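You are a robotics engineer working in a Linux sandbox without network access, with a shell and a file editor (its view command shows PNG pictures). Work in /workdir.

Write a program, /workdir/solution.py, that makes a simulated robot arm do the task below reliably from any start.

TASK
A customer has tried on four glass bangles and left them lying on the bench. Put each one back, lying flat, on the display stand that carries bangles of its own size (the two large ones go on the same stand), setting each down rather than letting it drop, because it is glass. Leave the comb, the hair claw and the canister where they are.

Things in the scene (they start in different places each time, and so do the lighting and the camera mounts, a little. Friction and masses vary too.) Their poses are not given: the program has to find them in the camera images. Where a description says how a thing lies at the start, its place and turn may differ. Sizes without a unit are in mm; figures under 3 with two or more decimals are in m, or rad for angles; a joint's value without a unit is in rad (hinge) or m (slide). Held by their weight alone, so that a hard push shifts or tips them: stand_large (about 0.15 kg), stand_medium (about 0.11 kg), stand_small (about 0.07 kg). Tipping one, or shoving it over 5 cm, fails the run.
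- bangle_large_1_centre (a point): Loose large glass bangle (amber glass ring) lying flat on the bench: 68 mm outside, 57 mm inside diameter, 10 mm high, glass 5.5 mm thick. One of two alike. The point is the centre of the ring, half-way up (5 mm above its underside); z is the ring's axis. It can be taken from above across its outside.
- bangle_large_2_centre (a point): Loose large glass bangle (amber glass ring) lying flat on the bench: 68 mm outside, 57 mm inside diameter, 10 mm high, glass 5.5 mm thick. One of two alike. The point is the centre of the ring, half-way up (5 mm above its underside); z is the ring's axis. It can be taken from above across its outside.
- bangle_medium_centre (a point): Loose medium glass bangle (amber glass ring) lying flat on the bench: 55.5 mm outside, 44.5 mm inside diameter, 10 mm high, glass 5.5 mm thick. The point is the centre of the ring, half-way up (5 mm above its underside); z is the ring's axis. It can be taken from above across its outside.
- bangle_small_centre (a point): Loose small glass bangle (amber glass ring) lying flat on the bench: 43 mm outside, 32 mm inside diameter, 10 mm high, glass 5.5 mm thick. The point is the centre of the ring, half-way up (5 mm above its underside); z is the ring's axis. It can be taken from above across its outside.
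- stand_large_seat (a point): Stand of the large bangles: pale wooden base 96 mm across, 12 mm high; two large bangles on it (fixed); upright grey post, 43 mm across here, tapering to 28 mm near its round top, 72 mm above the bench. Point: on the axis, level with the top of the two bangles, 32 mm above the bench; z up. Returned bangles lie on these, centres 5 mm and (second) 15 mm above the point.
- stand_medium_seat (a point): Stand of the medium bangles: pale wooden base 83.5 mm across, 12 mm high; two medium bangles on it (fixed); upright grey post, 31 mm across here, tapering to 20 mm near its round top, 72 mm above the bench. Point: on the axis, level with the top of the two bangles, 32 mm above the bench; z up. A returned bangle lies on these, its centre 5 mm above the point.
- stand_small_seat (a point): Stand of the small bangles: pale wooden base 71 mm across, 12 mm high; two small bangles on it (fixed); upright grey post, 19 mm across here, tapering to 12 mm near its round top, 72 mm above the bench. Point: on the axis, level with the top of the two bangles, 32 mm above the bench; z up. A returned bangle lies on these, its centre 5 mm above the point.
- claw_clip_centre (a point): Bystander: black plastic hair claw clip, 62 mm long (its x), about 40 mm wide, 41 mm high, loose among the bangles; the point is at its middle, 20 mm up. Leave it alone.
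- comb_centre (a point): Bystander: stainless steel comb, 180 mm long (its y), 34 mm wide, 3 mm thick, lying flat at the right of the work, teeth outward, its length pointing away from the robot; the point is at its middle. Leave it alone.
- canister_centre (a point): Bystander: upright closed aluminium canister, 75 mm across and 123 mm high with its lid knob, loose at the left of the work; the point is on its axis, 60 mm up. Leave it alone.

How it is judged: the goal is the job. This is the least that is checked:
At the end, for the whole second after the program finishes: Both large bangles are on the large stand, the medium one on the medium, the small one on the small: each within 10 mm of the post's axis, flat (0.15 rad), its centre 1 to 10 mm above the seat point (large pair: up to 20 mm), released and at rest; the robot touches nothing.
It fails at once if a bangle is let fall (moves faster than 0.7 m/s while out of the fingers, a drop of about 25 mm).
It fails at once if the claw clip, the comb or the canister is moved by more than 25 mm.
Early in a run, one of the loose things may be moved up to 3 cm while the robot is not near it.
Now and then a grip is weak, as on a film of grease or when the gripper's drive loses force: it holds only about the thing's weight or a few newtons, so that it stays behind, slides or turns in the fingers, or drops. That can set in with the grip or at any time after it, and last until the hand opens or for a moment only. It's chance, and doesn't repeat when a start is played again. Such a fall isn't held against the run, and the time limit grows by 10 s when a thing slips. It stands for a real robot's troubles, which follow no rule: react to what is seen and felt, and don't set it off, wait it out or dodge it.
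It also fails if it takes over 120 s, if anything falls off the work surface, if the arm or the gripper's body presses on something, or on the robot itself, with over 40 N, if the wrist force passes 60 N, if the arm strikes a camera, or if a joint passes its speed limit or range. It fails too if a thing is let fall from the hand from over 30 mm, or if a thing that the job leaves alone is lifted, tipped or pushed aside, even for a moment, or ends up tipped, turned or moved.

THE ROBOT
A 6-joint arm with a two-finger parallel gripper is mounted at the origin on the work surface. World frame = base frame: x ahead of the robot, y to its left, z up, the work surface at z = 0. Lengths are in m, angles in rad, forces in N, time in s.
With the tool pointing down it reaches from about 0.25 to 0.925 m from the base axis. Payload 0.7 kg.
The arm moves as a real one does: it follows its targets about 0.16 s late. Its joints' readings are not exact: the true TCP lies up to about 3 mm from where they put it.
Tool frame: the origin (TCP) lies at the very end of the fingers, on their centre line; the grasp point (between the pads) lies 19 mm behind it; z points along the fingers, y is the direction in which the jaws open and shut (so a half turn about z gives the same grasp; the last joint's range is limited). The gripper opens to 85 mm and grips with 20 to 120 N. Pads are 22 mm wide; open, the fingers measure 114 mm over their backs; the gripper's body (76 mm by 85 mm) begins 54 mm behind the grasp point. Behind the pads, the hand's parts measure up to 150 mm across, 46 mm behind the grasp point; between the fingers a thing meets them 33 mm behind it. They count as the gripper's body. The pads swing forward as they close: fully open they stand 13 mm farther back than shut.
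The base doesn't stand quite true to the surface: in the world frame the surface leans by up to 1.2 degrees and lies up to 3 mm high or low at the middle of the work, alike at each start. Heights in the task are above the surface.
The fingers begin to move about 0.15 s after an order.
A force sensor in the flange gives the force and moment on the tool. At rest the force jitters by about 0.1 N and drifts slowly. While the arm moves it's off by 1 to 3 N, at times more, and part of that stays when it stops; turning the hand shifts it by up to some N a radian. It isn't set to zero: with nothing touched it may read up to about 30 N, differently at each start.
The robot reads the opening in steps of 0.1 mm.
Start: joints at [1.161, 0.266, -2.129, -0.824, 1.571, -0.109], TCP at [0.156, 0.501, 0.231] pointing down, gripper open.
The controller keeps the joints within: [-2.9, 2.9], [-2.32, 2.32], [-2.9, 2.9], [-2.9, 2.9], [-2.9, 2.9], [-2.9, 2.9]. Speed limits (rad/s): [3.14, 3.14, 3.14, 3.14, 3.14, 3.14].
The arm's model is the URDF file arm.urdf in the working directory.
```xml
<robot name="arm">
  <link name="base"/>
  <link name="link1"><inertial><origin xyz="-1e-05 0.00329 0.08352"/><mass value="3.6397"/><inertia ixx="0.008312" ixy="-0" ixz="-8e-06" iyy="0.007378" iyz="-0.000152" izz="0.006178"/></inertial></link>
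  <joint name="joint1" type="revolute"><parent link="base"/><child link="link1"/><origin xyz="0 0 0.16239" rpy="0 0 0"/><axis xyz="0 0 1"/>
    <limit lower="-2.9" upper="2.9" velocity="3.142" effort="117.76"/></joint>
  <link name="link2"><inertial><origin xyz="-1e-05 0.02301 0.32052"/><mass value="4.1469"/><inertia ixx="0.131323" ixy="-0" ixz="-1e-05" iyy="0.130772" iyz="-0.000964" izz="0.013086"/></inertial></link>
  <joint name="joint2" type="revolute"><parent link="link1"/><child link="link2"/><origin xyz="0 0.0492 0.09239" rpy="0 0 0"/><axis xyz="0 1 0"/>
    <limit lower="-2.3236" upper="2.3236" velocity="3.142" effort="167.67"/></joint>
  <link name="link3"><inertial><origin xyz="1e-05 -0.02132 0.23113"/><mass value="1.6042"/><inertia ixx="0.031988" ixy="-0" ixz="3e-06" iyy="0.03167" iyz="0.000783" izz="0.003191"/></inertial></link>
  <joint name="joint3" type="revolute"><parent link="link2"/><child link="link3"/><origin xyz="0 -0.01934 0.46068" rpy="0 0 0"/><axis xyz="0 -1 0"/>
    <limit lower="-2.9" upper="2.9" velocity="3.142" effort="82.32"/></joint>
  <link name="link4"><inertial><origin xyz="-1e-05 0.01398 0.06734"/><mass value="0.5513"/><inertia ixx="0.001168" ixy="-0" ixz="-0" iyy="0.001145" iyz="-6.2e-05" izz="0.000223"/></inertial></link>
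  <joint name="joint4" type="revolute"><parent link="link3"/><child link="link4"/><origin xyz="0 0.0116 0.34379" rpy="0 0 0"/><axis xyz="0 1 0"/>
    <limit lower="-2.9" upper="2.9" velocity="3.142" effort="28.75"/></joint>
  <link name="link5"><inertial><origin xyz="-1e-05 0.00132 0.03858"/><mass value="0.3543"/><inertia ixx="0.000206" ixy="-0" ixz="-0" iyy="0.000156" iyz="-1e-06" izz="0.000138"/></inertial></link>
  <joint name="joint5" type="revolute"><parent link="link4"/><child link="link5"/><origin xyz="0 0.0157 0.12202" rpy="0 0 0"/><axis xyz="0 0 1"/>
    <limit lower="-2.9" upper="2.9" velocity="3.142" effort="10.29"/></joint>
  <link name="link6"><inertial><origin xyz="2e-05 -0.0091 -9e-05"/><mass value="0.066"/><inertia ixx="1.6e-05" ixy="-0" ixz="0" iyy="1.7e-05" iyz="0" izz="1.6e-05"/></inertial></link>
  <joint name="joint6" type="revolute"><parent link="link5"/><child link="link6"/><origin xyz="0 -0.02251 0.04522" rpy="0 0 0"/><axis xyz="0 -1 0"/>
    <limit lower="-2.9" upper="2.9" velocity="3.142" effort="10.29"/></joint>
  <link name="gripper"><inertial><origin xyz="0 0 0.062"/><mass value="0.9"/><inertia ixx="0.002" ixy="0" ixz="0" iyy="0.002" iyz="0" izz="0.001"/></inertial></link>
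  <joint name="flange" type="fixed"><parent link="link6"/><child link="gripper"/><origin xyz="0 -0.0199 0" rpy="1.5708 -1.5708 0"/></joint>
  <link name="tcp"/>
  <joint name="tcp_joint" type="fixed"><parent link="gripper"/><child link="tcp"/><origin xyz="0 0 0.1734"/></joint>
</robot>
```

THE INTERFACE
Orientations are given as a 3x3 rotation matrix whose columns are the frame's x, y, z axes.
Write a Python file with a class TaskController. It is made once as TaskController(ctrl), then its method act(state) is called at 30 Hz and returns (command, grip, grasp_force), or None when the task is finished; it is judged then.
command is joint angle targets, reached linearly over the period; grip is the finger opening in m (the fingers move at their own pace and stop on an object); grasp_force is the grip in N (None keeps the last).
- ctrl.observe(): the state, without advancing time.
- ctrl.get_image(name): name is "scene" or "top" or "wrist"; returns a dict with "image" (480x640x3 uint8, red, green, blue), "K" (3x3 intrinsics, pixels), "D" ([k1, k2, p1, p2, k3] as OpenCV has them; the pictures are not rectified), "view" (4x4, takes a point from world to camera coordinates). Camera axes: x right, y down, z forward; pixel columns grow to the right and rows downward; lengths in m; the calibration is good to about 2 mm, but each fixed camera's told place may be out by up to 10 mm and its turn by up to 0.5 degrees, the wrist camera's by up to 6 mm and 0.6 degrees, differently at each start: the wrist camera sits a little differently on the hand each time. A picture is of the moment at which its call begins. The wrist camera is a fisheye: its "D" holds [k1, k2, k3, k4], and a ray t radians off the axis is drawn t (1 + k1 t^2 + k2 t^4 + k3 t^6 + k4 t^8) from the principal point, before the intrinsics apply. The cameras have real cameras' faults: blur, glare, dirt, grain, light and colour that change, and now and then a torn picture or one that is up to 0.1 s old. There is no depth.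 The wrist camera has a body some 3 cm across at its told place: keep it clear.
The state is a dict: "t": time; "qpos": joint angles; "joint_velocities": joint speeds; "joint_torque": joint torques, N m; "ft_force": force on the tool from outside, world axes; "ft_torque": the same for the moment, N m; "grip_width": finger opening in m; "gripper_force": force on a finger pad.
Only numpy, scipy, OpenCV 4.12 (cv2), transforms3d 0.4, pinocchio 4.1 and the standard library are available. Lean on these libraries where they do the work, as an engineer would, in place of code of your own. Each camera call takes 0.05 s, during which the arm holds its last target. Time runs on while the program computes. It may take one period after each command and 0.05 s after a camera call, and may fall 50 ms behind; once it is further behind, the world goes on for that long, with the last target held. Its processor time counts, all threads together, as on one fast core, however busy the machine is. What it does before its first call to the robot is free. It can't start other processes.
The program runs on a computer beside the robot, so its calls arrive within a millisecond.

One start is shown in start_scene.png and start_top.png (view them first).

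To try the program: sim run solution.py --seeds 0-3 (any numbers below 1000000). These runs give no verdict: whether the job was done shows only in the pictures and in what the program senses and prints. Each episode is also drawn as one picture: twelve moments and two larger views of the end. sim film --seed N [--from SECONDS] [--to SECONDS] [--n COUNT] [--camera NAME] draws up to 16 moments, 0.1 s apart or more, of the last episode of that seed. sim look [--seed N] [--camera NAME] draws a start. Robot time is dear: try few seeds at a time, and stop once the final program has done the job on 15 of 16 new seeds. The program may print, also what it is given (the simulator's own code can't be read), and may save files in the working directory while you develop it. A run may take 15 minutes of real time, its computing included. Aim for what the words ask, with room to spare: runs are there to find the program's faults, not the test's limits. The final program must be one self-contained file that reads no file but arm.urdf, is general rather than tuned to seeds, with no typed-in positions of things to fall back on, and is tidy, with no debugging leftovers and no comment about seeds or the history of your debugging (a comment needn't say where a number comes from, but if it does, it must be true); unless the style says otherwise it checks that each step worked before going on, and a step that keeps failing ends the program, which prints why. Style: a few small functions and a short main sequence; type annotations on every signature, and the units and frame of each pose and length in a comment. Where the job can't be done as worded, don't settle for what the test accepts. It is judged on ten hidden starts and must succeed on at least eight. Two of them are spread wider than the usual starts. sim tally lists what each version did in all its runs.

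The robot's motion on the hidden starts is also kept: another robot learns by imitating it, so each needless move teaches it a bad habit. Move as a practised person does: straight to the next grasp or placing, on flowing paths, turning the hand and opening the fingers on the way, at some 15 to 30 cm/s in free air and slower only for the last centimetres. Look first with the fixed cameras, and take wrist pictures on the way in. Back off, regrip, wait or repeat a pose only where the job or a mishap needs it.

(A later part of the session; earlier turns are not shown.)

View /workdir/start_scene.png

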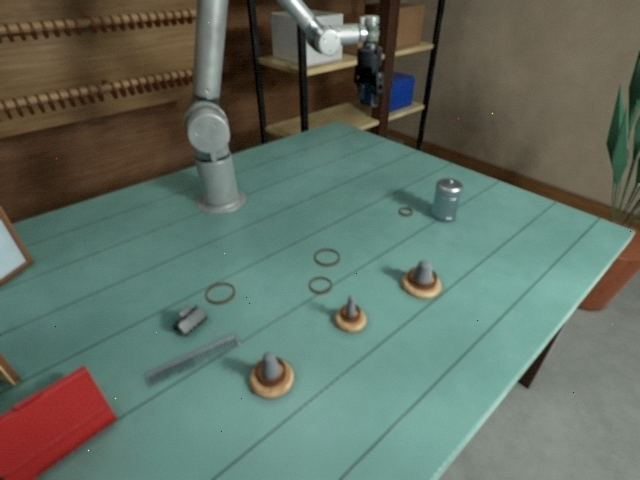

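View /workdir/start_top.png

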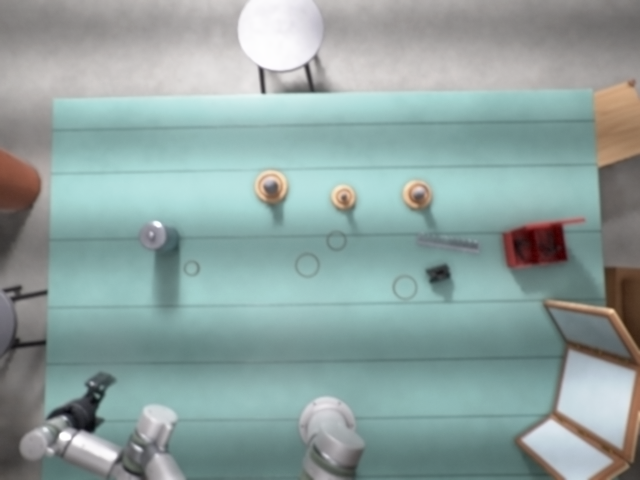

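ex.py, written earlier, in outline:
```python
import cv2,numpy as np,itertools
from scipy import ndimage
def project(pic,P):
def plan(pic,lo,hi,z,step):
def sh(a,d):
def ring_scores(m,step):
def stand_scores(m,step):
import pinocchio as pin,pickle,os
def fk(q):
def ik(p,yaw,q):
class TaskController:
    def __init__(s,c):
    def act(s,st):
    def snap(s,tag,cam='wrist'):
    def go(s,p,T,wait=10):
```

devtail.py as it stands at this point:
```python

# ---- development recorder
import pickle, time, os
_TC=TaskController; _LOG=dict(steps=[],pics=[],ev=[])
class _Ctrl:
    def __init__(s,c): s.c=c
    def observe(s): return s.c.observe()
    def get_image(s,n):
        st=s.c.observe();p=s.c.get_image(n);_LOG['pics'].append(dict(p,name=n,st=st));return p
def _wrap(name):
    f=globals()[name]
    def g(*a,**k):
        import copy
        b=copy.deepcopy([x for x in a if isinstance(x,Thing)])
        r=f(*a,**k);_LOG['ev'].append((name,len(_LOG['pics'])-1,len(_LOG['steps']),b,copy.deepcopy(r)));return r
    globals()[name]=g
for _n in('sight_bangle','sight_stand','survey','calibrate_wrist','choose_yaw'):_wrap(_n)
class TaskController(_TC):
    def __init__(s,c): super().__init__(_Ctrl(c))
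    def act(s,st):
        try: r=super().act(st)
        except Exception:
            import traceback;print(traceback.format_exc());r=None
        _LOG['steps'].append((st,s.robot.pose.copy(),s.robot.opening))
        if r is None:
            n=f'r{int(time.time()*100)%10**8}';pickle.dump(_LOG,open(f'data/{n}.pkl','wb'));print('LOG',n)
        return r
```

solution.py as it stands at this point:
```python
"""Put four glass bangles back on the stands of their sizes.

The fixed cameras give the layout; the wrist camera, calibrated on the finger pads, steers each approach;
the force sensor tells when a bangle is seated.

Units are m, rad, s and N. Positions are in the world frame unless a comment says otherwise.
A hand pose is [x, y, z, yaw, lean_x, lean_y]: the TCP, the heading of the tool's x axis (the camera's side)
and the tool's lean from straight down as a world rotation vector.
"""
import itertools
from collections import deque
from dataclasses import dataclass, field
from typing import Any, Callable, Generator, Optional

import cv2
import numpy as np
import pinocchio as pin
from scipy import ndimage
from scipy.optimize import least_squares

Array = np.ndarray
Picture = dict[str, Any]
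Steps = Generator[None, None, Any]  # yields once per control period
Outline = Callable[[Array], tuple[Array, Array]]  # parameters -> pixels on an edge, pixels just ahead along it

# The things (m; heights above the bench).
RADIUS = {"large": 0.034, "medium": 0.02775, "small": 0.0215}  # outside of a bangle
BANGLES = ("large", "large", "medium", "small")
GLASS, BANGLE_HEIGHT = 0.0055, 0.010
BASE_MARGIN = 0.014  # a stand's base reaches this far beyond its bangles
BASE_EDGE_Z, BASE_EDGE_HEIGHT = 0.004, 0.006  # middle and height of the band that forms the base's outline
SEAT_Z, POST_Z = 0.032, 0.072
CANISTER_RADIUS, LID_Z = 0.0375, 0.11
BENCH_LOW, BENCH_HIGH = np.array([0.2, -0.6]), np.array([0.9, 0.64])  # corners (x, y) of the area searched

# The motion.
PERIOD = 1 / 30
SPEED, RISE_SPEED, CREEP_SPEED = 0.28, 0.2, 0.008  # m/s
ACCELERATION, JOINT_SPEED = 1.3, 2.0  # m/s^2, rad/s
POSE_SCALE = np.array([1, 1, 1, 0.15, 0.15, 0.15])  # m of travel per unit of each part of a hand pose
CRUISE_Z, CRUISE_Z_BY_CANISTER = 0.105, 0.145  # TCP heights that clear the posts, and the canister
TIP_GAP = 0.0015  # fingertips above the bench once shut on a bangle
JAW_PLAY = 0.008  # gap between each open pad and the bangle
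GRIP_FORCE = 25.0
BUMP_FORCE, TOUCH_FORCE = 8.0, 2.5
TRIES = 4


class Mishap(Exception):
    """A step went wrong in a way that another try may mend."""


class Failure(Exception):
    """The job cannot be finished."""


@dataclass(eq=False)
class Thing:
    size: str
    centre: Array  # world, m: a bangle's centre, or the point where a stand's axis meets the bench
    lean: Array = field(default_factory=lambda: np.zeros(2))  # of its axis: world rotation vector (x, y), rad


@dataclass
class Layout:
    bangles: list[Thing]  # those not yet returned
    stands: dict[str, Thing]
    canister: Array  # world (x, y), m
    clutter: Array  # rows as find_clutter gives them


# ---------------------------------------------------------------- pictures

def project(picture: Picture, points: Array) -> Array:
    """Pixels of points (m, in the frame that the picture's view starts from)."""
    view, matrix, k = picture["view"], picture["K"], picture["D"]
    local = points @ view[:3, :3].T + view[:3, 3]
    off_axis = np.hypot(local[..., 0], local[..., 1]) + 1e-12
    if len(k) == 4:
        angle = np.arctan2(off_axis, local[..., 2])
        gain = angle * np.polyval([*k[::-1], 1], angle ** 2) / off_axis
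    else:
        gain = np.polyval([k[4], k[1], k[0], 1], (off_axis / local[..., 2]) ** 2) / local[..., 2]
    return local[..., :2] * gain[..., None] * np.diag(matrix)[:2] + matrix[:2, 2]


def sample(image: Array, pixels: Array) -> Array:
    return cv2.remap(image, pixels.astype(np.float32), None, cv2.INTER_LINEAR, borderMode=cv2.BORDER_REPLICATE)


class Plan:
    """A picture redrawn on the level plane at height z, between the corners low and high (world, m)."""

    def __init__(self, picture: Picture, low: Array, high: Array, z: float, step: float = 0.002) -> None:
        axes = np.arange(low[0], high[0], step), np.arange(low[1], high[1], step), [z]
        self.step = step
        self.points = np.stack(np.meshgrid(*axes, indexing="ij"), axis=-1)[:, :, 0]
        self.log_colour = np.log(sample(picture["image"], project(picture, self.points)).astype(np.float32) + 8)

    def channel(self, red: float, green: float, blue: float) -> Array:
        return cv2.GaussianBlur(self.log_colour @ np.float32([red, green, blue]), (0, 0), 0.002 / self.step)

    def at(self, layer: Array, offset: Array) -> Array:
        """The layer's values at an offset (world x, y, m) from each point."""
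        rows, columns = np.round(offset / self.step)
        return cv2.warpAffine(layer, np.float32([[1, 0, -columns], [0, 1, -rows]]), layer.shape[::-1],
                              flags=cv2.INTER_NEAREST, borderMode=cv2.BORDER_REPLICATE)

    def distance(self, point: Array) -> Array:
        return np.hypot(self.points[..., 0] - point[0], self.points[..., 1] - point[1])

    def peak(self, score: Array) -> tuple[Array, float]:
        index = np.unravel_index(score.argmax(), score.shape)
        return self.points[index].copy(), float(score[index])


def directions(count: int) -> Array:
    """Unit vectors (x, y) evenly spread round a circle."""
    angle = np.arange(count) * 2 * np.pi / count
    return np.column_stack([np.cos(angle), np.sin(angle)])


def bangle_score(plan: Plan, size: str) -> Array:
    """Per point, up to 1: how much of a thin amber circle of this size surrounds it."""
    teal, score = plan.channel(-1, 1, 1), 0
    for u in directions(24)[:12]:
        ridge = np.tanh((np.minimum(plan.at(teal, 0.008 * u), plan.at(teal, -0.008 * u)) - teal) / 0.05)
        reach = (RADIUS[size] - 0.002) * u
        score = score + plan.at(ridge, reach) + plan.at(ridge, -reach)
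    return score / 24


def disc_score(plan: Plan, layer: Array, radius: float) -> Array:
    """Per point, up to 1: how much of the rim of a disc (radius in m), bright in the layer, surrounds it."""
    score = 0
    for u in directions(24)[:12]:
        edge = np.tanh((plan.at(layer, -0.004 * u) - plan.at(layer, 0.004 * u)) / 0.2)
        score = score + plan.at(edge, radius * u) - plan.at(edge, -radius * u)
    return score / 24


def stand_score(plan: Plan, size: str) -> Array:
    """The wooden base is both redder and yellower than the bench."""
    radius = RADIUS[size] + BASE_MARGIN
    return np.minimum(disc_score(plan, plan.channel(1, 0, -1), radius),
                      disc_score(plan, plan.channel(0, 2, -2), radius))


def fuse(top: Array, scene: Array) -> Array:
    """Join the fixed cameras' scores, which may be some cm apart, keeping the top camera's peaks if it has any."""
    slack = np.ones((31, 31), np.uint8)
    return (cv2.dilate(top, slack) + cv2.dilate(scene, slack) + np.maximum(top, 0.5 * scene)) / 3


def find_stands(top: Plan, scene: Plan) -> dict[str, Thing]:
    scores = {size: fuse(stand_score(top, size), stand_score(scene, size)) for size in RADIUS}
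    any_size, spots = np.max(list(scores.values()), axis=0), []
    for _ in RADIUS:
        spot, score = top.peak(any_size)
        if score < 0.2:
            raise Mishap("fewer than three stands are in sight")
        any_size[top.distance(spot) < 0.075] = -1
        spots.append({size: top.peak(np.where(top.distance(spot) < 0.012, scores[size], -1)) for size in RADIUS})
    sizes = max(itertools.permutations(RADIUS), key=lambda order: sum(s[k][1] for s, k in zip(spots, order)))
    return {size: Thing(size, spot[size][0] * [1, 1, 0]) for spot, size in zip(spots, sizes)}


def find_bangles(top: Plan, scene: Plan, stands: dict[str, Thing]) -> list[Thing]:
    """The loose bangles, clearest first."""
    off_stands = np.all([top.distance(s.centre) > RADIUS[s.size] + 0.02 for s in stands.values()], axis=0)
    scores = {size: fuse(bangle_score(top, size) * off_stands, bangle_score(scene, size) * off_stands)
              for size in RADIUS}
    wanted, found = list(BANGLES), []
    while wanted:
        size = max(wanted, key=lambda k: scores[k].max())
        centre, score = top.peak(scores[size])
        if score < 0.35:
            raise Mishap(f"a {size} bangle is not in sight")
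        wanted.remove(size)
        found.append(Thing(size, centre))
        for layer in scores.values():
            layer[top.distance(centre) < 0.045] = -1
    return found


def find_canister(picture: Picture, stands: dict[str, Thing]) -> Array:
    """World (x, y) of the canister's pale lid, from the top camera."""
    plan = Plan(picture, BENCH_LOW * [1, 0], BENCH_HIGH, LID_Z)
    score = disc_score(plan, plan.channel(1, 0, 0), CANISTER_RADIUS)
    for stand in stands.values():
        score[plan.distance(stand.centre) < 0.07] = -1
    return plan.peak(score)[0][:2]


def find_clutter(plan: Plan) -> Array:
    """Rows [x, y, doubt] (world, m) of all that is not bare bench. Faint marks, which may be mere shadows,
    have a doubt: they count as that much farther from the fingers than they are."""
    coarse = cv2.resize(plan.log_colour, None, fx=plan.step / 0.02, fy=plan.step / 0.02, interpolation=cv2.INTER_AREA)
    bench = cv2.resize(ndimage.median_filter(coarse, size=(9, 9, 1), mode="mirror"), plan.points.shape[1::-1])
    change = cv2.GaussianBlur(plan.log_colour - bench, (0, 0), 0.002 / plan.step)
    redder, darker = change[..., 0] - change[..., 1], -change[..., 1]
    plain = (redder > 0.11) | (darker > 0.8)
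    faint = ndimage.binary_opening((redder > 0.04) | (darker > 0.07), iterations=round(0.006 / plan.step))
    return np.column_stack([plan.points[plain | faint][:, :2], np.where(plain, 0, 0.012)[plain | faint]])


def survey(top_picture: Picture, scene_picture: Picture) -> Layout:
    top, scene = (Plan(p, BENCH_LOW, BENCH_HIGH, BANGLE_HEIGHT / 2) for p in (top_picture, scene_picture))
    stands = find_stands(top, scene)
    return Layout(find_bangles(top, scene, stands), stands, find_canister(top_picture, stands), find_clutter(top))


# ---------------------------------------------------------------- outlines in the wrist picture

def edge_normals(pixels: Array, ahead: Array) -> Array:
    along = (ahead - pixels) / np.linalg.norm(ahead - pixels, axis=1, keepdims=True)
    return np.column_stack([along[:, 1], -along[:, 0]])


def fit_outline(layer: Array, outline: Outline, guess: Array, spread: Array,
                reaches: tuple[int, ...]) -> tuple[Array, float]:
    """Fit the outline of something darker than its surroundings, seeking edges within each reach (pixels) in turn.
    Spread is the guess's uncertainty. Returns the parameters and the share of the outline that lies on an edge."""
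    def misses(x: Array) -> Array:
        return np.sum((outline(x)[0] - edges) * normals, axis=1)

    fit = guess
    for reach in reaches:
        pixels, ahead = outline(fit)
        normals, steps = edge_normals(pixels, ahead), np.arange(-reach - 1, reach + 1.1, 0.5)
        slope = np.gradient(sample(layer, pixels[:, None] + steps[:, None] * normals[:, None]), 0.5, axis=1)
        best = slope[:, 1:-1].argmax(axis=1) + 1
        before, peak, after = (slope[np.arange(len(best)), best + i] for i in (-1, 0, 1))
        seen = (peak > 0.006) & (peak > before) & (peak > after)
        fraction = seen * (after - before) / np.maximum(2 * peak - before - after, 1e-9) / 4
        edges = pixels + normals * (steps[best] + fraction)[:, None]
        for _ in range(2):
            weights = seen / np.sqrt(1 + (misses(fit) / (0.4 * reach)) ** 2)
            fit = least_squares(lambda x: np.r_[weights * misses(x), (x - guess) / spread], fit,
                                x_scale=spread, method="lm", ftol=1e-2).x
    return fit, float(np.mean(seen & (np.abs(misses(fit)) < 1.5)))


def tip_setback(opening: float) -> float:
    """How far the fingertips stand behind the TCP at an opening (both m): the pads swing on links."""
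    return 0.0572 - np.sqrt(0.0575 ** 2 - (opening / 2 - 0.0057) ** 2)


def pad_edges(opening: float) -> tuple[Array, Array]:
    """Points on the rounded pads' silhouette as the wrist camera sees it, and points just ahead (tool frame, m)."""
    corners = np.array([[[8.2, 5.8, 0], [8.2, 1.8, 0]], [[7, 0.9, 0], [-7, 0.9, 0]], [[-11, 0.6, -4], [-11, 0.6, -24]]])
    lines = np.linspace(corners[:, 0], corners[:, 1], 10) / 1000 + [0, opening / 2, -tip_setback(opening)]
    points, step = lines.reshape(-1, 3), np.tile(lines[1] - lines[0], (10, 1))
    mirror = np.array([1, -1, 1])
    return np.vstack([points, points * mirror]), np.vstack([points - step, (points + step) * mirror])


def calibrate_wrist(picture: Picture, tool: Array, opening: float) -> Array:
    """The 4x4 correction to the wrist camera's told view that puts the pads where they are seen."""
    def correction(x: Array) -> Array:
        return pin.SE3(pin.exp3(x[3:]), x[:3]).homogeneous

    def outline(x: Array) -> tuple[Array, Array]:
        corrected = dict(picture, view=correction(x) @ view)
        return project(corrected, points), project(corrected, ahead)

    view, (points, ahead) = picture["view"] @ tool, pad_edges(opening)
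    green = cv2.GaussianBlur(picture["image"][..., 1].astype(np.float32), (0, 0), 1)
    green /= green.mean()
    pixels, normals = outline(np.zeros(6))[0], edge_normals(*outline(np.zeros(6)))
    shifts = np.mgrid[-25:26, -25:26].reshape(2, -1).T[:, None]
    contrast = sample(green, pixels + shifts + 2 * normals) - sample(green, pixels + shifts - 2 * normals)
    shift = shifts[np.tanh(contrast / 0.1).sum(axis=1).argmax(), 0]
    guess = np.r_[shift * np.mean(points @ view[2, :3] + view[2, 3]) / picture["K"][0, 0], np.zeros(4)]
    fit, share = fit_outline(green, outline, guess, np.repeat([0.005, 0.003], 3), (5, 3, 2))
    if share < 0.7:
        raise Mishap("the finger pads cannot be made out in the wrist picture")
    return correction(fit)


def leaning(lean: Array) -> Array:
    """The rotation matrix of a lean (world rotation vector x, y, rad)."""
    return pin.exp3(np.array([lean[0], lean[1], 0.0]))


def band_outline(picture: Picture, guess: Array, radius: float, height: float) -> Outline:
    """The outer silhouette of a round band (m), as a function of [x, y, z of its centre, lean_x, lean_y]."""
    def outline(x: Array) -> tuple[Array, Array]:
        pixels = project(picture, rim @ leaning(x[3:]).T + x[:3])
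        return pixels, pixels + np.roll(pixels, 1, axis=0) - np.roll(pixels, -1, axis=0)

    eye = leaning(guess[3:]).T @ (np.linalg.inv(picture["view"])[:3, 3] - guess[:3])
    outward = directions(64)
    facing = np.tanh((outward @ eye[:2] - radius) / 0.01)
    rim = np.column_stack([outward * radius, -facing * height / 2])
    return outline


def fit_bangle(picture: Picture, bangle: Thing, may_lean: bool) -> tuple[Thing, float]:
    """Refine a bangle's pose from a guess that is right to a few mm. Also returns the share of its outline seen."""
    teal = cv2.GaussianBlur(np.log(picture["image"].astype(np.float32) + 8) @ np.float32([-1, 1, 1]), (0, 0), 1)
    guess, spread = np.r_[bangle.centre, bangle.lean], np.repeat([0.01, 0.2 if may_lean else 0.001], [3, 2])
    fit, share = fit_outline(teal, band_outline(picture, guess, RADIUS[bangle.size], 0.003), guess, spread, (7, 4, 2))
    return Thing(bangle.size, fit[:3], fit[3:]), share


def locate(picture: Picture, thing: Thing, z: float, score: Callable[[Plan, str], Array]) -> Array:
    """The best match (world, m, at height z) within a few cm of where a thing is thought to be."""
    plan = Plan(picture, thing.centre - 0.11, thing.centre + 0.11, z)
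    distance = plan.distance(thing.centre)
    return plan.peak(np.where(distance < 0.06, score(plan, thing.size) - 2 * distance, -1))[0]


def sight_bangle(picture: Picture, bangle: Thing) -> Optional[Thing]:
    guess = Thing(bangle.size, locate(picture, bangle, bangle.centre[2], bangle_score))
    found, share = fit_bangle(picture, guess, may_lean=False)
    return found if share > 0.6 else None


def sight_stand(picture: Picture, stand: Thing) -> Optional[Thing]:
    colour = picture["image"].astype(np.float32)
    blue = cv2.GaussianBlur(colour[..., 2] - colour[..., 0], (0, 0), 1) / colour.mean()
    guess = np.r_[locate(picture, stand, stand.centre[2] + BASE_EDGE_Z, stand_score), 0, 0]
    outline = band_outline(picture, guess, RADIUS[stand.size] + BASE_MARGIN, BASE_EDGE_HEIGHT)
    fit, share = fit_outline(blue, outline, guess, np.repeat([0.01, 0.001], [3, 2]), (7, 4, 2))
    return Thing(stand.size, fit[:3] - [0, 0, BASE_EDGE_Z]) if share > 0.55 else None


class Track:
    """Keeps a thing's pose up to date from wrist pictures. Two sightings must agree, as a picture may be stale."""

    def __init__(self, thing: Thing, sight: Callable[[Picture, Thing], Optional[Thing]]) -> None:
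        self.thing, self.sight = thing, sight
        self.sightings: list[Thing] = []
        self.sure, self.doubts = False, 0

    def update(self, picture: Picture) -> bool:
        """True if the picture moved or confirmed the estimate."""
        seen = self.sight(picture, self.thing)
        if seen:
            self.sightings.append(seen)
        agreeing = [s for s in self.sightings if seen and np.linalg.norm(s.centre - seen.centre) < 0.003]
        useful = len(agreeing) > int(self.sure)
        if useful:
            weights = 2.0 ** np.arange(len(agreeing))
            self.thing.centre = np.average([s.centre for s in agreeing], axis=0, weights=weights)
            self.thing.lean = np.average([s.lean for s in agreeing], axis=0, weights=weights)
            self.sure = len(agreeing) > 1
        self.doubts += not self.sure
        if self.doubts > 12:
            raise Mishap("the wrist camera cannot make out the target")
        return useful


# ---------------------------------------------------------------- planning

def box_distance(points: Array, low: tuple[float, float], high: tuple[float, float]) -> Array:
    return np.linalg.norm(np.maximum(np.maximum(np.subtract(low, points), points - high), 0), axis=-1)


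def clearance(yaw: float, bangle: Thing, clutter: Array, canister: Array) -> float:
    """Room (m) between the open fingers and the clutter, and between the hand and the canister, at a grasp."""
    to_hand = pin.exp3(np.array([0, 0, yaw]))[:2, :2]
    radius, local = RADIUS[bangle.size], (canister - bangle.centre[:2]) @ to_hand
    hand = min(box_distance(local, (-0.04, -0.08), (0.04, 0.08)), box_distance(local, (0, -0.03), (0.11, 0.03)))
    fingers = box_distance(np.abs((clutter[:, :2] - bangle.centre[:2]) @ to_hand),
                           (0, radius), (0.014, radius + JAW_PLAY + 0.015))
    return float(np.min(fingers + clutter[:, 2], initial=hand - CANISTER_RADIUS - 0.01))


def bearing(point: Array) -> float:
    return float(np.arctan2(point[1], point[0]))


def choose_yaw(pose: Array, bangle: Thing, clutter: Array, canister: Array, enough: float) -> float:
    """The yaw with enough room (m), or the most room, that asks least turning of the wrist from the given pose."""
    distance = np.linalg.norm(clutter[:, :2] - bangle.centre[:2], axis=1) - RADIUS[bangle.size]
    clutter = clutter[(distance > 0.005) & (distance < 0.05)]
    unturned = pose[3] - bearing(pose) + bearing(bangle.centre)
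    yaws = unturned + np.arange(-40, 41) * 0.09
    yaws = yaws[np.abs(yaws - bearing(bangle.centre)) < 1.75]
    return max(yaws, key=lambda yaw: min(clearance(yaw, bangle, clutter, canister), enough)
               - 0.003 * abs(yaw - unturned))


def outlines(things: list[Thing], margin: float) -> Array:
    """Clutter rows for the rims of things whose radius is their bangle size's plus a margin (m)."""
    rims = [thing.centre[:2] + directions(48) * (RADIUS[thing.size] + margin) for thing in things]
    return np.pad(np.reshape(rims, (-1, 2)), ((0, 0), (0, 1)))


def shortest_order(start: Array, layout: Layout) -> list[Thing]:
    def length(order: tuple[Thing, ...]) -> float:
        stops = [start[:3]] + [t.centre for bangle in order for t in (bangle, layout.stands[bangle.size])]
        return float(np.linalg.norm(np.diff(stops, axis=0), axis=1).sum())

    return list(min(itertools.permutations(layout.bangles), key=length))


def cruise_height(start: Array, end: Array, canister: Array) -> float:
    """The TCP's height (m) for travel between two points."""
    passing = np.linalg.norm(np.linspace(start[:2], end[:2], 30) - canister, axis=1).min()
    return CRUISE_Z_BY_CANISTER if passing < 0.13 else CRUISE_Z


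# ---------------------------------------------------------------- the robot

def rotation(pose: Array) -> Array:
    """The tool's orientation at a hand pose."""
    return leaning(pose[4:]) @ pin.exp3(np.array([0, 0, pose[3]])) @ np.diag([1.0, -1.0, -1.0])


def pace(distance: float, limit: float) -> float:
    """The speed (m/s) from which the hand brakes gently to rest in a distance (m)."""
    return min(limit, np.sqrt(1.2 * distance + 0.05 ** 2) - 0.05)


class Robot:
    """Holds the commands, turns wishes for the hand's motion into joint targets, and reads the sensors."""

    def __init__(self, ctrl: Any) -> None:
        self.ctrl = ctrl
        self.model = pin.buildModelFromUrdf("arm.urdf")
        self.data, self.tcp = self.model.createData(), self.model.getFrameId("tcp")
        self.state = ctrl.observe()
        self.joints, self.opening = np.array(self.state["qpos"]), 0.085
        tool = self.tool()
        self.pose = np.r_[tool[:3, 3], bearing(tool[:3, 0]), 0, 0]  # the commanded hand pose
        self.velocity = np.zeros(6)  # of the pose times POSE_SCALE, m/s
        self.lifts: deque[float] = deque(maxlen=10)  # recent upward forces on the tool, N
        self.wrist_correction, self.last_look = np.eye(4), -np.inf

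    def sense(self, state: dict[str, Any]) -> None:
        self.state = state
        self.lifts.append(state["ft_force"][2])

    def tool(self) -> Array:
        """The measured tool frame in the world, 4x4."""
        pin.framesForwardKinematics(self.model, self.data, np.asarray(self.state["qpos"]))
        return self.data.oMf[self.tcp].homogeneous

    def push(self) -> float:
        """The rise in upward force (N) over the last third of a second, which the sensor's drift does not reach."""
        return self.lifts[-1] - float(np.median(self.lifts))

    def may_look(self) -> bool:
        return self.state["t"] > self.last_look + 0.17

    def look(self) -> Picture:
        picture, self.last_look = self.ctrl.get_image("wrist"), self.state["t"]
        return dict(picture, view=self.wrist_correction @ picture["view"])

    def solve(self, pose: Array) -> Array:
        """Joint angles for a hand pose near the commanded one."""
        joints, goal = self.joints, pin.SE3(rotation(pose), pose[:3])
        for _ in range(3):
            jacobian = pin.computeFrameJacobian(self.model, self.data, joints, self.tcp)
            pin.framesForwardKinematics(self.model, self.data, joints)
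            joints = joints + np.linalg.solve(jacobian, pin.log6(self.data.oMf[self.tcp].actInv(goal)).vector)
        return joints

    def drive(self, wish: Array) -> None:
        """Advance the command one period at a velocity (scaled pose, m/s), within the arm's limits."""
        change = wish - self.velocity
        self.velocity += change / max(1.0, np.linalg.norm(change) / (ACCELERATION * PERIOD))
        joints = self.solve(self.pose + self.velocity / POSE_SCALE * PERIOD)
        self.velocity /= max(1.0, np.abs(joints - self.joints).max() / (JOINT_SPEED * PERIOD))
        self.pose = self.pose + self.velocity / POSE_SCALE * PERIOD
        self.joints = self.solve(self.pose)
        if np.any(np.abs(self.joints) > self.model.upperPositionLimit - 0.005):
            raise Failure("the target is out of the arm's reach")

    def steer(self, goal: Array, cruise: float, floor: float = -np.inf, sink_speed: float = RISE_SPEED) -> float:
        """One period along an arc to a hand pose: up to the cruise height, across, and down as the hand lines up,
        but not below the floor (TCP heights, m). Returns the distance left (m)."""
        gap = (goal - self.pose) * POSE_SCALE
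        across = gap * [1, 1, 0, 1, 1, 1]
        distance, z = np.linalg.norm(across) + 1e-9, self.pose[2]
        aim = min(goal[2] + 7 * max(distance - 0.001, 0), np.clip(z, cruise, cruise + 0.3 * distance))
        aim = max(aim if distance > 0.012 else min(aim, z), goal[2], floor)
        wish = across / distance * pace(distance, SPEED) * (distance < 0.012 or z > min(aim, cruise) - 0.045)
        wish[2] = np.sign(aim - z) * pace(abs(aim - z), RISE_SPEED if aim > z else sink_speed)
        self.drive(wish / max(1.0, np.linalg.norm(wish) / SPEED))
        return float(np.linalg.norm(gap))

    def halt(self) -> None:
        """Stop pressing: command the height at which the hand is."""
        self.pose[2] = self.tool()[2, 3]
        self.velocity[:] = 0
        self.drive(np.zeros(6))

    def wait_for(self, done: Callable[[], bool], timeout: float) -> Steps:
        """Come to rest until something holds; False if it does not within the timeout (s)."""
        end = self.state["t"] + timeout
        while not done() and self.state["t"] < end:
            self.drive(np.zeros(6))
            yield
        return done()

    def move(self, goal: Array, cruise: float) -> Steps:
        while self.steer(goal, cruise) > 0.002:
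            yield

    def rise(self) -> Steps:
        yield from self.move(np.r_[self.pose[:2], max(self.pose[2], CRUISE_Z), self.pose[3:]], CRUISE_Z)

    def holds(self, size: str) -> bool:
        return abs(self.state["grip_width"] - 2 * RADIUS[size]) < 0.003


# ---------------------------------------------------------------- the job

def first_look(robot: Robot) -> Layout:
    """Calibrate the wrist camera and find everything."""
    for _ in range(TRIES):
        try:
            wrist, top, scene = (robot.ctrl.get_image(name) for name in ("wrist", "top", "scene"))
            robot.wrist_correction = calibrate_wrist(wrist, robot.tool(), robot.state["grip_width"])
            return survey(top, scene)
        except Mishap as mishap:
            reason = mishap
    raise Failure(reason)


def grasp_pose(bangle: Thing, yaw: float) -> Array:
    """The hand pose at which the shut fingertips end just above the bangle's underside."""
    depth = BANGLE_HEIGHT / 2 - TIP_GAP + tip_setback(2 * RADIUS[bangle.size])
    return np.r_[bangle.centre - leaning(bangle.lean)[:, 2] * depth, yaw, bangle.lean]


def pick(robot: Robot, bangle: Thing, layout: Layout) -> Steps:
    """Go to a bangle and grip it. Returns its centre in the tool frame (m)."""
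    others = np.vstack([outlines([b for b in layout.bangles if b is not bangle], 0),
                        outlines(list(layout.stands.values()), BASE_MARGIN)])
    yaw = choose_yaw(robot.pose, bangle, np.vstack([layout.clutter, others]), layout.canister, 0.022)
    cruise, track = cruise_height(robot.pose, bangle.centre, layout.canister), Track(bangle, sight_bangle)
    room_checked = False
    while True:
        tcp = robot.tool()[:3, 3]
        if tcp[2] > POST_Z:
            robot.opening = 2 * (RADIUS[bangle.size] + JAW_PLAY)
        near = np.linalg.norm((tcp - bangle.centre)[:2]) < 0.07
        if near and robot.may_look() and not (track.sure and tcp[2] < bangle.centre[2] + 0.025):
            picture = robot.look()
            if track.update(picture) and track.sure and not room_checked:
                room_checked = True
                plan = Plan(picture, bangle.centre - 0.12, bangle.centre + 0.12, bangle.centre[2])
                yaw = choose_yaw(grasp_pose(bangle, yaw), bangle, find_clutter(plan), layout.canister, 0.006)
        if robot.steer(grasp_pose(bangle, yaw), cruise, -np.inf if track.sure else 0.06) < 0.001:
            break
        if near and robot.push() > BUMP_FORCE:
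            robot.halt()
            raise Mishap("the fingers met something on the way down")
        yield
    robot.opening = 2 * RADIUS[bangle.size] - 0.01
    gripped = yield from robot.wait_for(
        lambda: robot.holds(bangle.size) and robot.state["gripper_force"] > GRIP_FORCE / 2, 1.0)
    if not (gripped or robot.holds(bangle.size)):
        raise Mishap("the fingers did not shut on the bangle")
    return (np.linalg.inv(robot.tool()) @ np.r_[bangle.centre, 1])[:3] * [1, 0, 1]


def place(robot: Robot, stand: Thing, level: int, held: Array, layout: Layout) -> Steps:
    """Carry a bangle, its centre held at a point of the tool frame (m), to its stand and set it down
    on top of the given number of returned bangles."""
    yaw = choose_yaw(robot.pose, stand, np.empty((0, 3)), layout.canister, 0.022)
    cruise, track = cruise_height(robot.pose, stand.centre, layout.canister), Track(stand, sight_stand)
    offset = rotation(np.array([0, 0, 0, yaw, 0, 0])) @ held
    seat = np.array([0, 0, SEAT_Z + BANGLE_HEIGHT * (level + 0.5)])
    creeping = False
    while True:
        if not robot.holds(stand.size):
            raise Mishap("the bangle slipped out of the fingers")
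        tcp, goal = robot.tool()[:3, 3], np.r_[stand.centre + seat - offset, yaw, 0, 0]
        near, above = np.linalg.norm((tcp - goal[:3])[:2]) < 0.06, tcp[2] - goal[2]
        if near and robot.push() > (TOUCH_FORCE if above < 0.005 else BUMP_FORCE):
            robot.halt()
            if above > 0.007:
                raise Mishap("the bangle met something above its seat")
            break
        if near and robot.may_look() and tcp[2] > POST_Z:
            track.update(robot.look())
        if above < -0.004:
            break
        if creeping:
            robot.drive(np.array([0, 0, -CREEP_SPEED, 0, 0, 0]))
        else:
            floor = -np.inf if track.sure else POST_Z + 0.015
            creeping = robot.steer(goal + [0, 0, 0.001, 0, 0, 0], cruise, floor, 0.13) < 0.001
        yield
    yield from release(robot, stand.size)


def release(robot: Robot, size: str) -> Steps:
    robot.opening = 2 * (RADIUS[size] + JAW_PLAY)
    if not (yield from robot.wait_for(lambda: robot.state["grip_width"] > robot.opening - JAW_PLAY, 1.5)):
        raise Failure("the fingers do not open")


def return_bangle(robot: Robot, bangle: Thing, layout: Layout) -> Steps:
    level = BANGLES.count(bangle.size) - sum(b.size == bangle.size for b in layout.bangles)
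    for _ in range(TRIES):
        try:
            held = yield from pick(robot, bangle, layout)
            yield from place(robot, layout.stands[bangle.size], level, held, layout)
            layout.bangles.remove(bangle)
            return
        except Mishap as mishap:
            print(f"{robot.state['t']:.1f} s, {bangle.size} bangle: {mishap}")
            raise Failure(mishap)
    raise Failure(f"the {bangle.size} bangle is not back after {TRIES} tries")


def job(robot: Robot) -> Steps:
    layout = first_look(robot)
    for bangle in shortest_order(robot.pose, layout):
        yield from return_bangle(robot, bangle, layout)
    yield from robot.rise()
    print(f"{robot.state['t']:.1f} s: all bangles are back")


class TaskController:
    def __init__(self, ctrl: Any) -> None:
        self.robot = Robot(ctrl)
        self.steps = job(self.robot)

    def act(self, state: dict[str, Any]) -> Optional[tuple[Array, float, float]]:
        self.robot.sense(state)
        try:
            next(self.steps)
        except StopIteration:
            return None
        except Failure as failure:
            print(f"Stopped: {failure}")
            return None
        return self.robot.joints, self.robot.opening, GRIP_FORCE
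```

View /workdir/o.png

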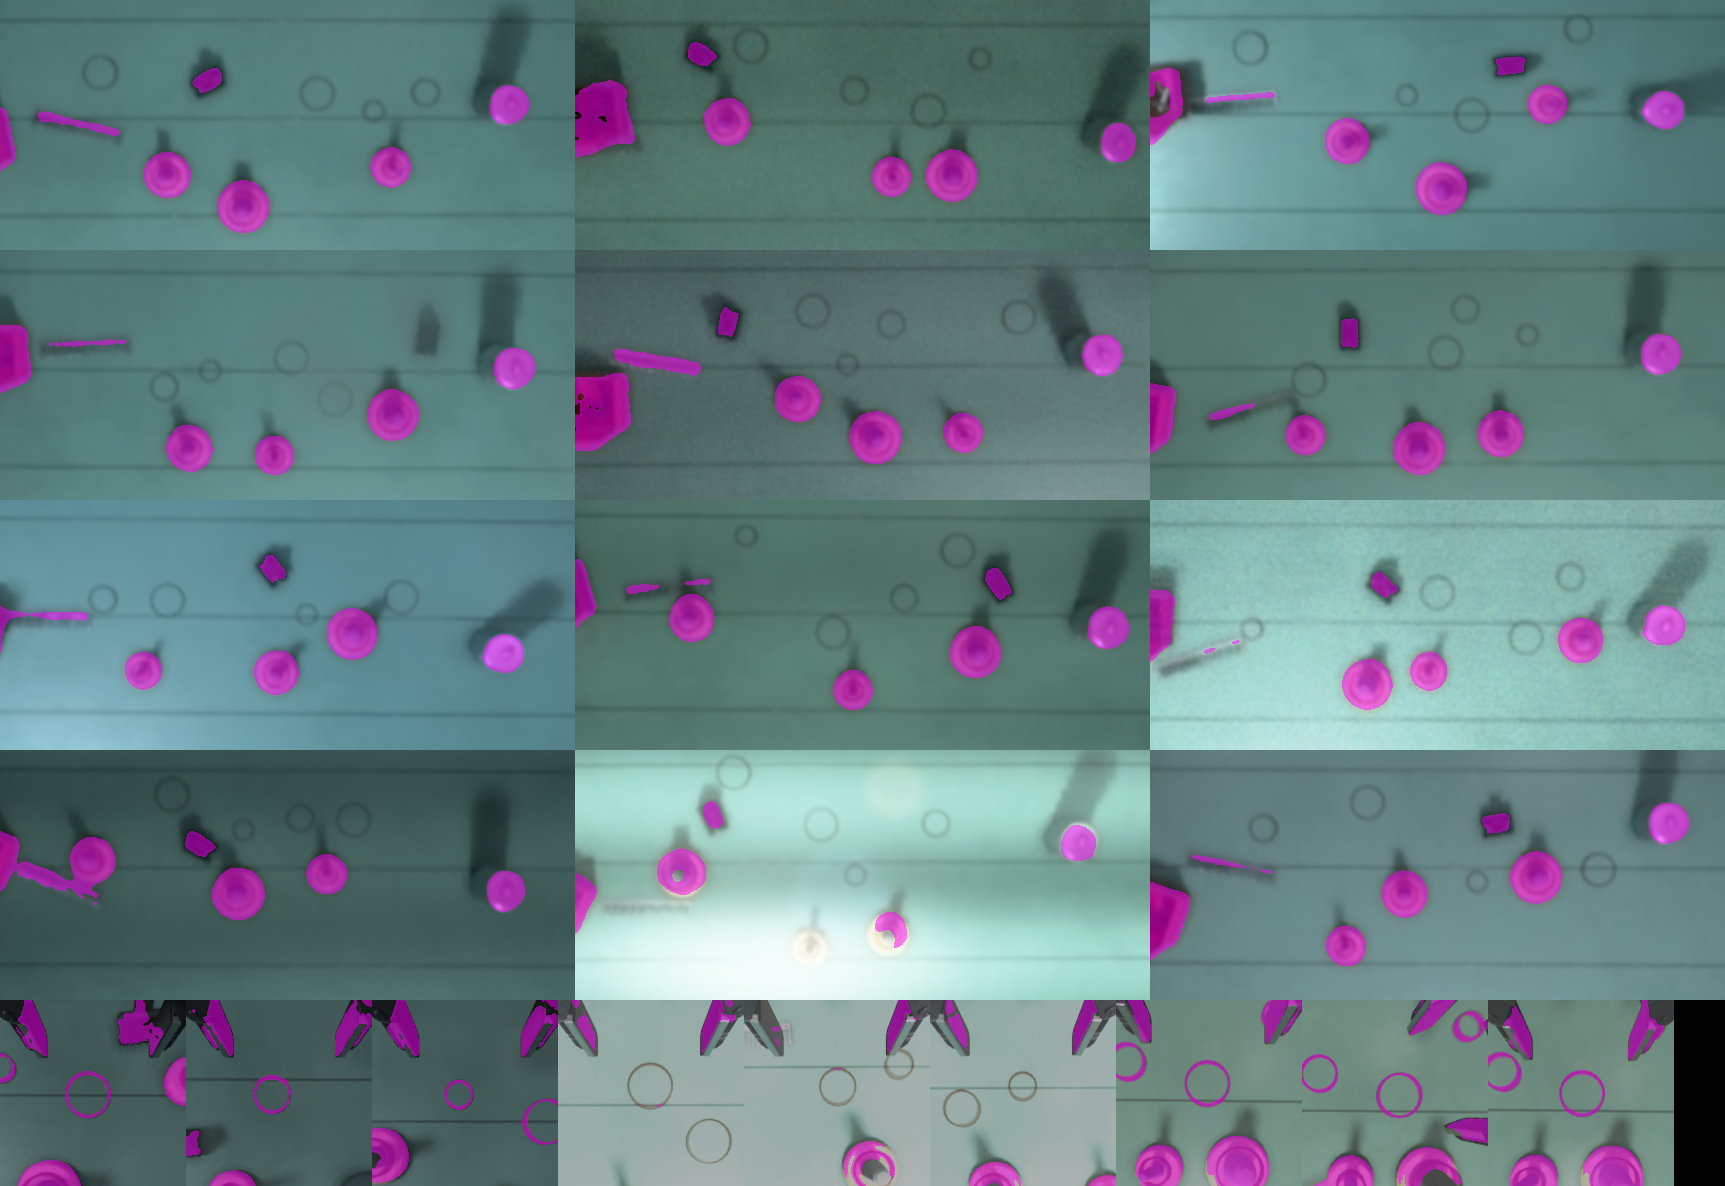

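```bash
cd /workdir; python3 - <<'E'
s=open('solution.py').read()
a=s.index("        rows, columns = np.round(offset");b=s.index("    def distance(self")
s=s[:a]+"        return np.roll(layer, -np.round(offset / self.step).astype(int), axis=(0, 1))\n\n"+s[b:]
a=s.index("    pixels, normals = outline(np.zeros(6))[0]");b=s.index("    fit, share = fit_outline(green")
s=s[:a]+'''    shifts = np.mgrid[-8:8.1:0.8, -8:8.1:0.8, -6:6.1:2].reshape(3, -1).T / 1000  # camera frame
    pixels = project(dict(picture, view=view), points + (shifts @ view[:3, :3])[:, None])
    across = 2 * edge_normals(*outline(np.zeros(6)))
    contrast = np.tanh((sample(green, pixels + across) - sample(green, pixels - across)) / 0.2)
    guess = np.r_[shifts[contrast.sum(axis=1).argmax()], 0, 0, 0]
'''+s[b:]
s=s.replace("np.repeat([0.005, 0.003], 3), (5, 3, 2))","np.repeat([0.005, 0.005], 3), (4, 3, 2))")
s=s.replace("# The things (m;","cv2.setNumThreads(1)\n\n# The things (m;")
open('solution.py','w').write(s)
E
rm o.png; OMP_NUM_THREADS=1 python3 t1.py
```

View /workdir/o.png

```text
0 [-0.3  0.5 -0.1] [ 0.2 -1.3 -0.8] 0.25 1.32 [('l', 708, -64), ('s', 628, 232), ('m', 644, -214), ('m', 484, 300), ('l', 486, 84), ('l', 444, -350), ('s', 520, 196)] [504. 426.]
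1 [0.1 4.4 4.7] [0.3 2.2 6.2] 0.22 0.96 [('m', 538, -242), ('s', 646, 82), ('l', 642, 202), ('m', 480, 8), ('l', 520, 156), ('l', 390, -200), ('s', 416, 260)] [572. 492.]
2 [-4.8  2.7  2.2] [-0.2 -0.2 -2.6] 0.07 0.85 [('m', 580, -156), ('s', 506, 244), ('l', 672, 34), ('l', 530, 92), ('s', 490, -38), ('l', 394, -350), ('m', 358, 306)] [510. 438.]
3 [1.4 3.8 1.4] [-0.2 -1.9 -4. ] 0.08 0.81 [('s', 706, -2), ('m', 692, -172), ('l', 626, 232), ('m', 572, -222), ('l', 514, 32), ('s', 540, -130), ('l', 598, 120)] [530. 436.]
4 [ 1.2  1.5 -1.7] [-0.  -0.5 -1.3] 0.07 1.02 [('m', 592, -108), ('l', 670, 48), ('s', 664, 224), ('l', 422, -76), ('m', 448, 82), ('l', 434, 338), ('s', 528, -6)] [506. 460.]
5 [-2.4  0.7  1.1] [ 0.4 -0.  -3.1] 0.10 1.26 [('s', 666, -240), ('l', 692, -12), ('m', 662, 150), ('l', 506, 40), ('s', 468, 204), ('m', 416, 80), ('l', 560, -234)] [502. 430.]
6 [ 0.7 -4.7  3.7] [0.3 2.  5.6] 0.09 1.32 [('s', 640, -264), ('m', 644, 2), ('l', 566, 154), ('l', 500, -216), ('m', 498, -346), ('l', 494, 252), ('s', 528, 62)] [590. 420.]
7 [-0.5 -2.2  6.6] [ 0.5 -1.  -3.6] 0.10 1.40 [('s', 672, 6), ('m', 530, -316), ('l', 598, 248), ('l', 400, 216), ('s', 372, -208), ('m', 496, 108), ('l', 564, -34)] [544. 470.]
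8 [1.7 0.7 1.1] [0.7 1.1 1.4] 0.15 1.82 [('m', 576, 310), ('l', 664, -114), ('s', 640, 6), ('l', 574, 200), ('m', 452, 290), ('l', 484, 24), ('s', 558, -348)] [540. 438.]
9 [-2.9  2.   1.8] [0.2 2.1 6.3] 0.15 0.89 [('s', 542, 102), ('l', 580, -72), ('m', 516, -364), ('l', 388, -206), ('l', 438, 156), ('m', 434, 50), ('s', 460, -64)] [570. 422.]
10 [0.9 4.2 5.5] [-0.3  2.8  4.9] 0.07 0.91 [('l', 542, -336), ('s', 698, -90), ('m', 674, 64), ('m', 446, 172), ('s', 548, 10), ('l', 344, -234), ('l', 450, -58)] [478. 420.]
11 [-4.5  2.8  6.3] [ 0.3 -0.8 -3.8] 0.08 0.85 [('m', 584, -42), ('s', 688, -158), ('l', 550, 220), ('m', 456, -324), ('l', 538, 346), ('l', 404, -116), ('s', 562, 104)] [446. 444.]
truth [  2.8   2.9   1.6  -5.4  -9.6  -0.7 507.1  30.1   5.8]
   ring [506.6  30.9   5.2] 0.035   ring [507.4  30.7   4.8] 0.031   ring [506.8  30.6   5.1] 0.032   ring [506.4  30.1   5. ] 0.028   ring [506.9  29.3   4.2] 0.029   ring [506.5  30.1   5.6] 0.030   ring [507.1  30.7   5.4] 0.031   ring [506.6  30.7   4. ] 0.029   ring [507.7  30.5   6.6] 0.031   ring [507.   30.4   5.4] 0.031   ring [507.1  30.2   5.8] 0.029   stand [619.9 232.7  -0.2] 0.032   stand [618.2 233.1  -0.8] 0.031   stand [619.9 232.5  -0.8] 0.035
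truth [ -4.3   2.6   2.7  -3.4  -2.6  -0.  535.2  78.7   5.1]
   ring [534.6  78.8   4.7] 0.031   ring [535.1  79.1   4.4] 0.031   ring [534.9  78.8   4.9] 0.031   ring [534.8  78.5   4.6] 0.029   ring [535.1  78.1   4. ] 0.028   ring [535.   78.5   5.3] 0.031   ring [535.   79.1   5.1] 0.033   ring [534.6  78.9   3.9] 0.029   ring [536.1  78.7   6.5] 0.032   ring [535.1  78.7   5.1] 0.030   ring [535.2  78.7   5.5] 0.030   stand [682.3  19.5  -3.5] 0.032   stand [682.1  18.9  -4.3] 0.032   stand [682.5  19.5  -3.2] 0.033
truth [  0.1   3.7   4.4  -3.7   2.3   8.2 509.8 153.1   5.4]
   ring [509.8 153.1   5.5] 0.036   ring [509.7 153.1   4.7] 0.029   ring [509.9 153.1   5.4] 0.032   ring [509.8 153.1   5. ] 0.030   ring [509.9 152.9   4.2] 0.031   ring [510.  153.1   5.4] 0.029   ring [510.  153.2   5.2] 0.027   ring [509.5 153.1   4.2] 0.029   ring [511.  153.    6.5] 0.028   ring [509.8 153.    5.1] 0.028   ring [509.9 153.    5.4] 0.028   stand [637.6 199.2  -2.7] 0.033   stand [637.  199.7  -3.2] 0.029   stand [637.6 199.2  -3. ] 0.030
```

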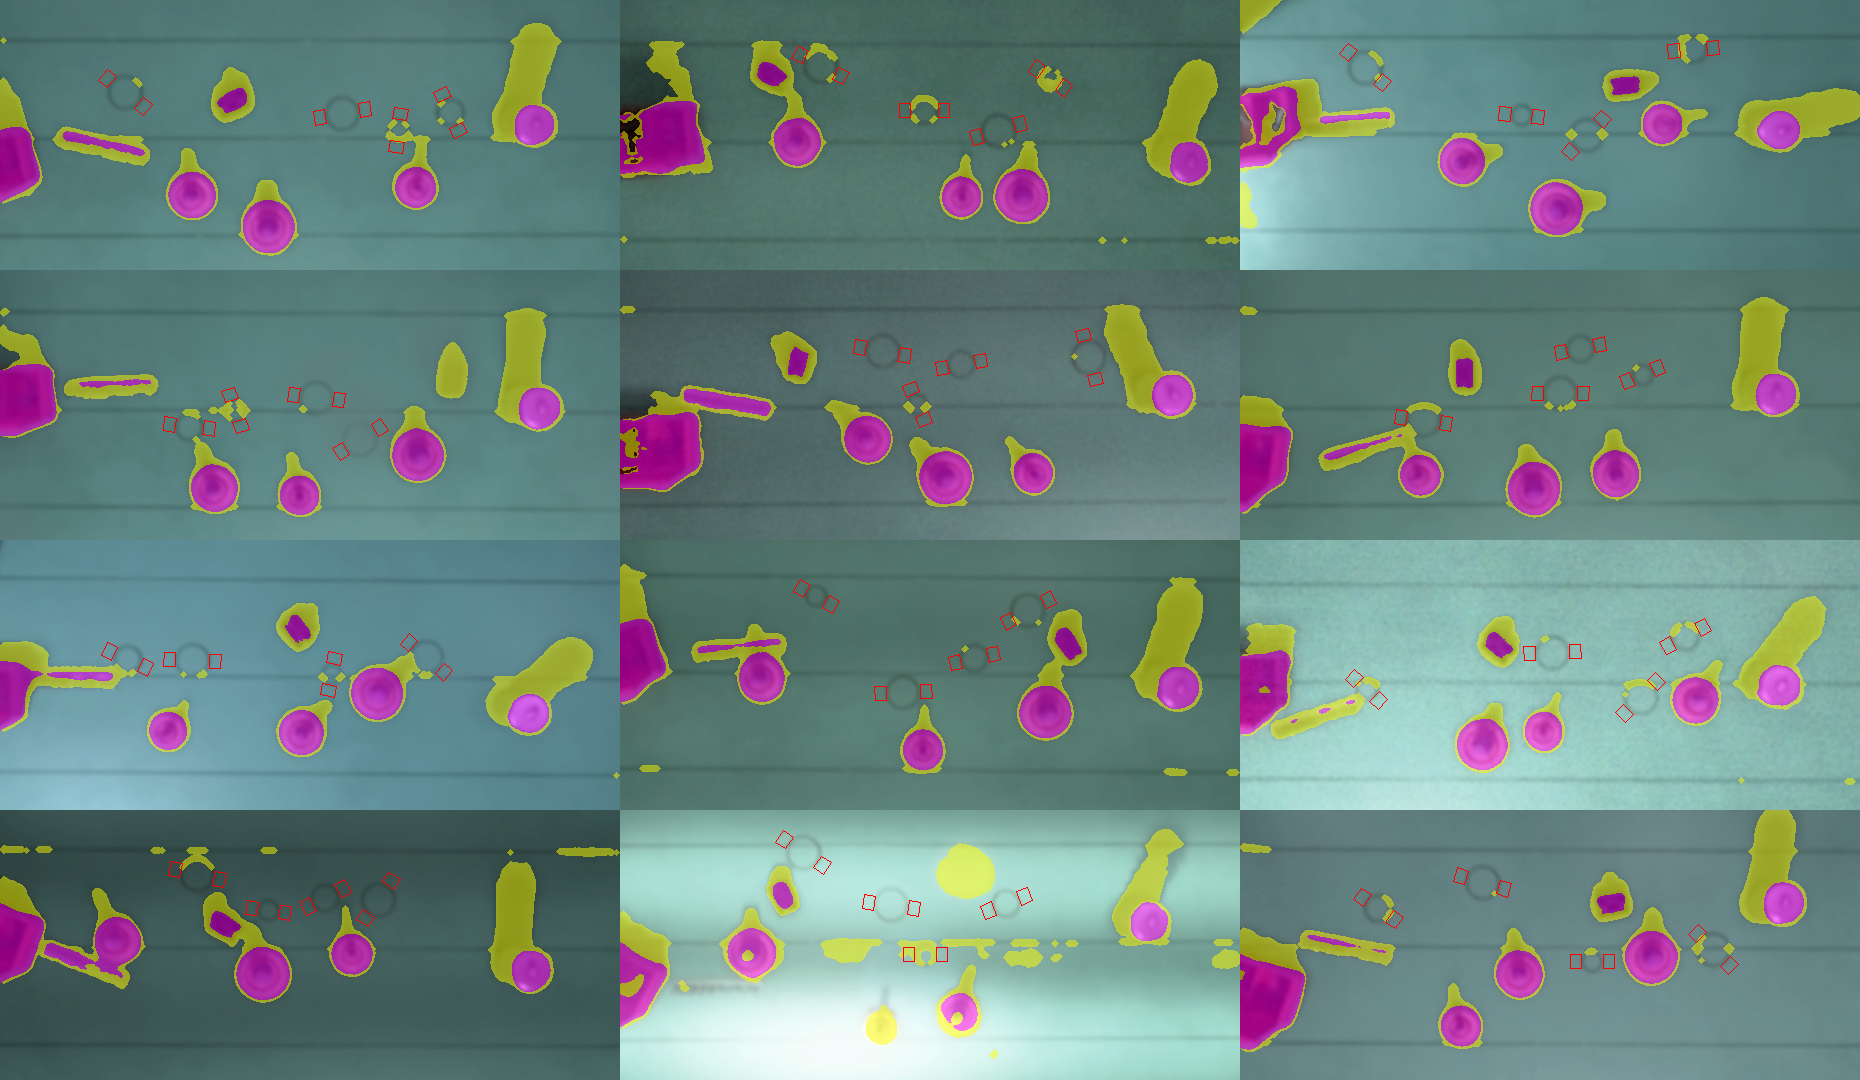

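```bash
cd /workdir; python3 - <<'E'
s=open('solution.py').read()
s=s.replace("""    faint = ndimage.binary_opening((redder > 0.04) | (darker > 0.07), iterations=round(0.006 / plan.step))
""","""    speck = cv2.getStructuringElement(cv2.MORPH_ELLIPSE, (11, 11))
    faint = cv2.morphologyEx(np.uint8((redder > 0.04) | (darker > 0.07)), cv2.MORPH_OPEN, speck) > 0
""")
open('solution.py','w').write(s)
E
cat > an.py <<'E'
import sys,pickle,__main__
from solution import *
from ex import fk
np.set_printoptions(precision=1,suppress=True,linewidth=220)
class U(pickle.Unpickler):
    def find_class(s,m,n): return globals()[n] if n in('Thing','Layout') else super().find_class(m,n)
def load(n): return U(open(f'data/{n}.pkl','rb')).load()
if __name__=='__main__':
  L=load(sys.argv[1]);S=L['steps']
  for name,k,i,b,r in L['ev']:
    p=L['pics'][k];tcp=fk(p['st']['qpos']).translation
    if name.startswith('sight'): print(f"{p['st']['t']:.2f} pic{k}",name[6:],b[0].size,'tcp',tcp*1e3,'->',r and r.centre*1e3)
    elif name=='choose_yaw':print('  yaw',round(r,2))
  if len(sys.argv)>2:
    a,b=map(float,sys.argv[2:4])
    for st,pose,op in S:
        if a<=st['t']<=b:print(f"{st['t']:.2f}",pose*1e3,fk(st['qpos']).translation*1e3,st['ft_force'],round(op*1e3),round(st['grip_width']*1e3,1),round(st['gripper_force'],1))
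E
cat solution.py devtail.py > dev.py; sim run dev.py --seeds 0-2
```

```text
seed 0: ran (16.2 s, 0.25 s of it while the program computed)
  peaks (forces smoothed over 0.04 s; joint_speed as a share of its limit): {'wrist_N': 6.76, 'joint_speed': 0.53}
  printed:
    14.9 s: all bangles are back
    LOG r22641627
seed 1: ran (16.87 s, 0.41 s of it while the program computed)
  peaks (forces smoothed over 0.04 s; joint_speed as a share of its limit): {'wrist_N': 7.14, 'joint_speed': 0.23}
  printed:
    15.6 s: all bangles are back
    LOG r22640885
seed 2: ran (16.3 s, 0.87 s of it while the program computed)
  peaks (forces smoothed over 0.04 s; joint_speed as a share of its limit): {'wrist_N': 6.66, 'joint_speed': 0.24}
  printed:
    15.0 s: all bangles are back
    LOG r22641520
seed 0 drawn, picture: /workdir/pics/film_20_0.png
seed 1 drawn, picture: /workdir/pics/film_20_1.png
seed 2 drawn, picture: /workdir/pics/film_20_2.png
3 run
```

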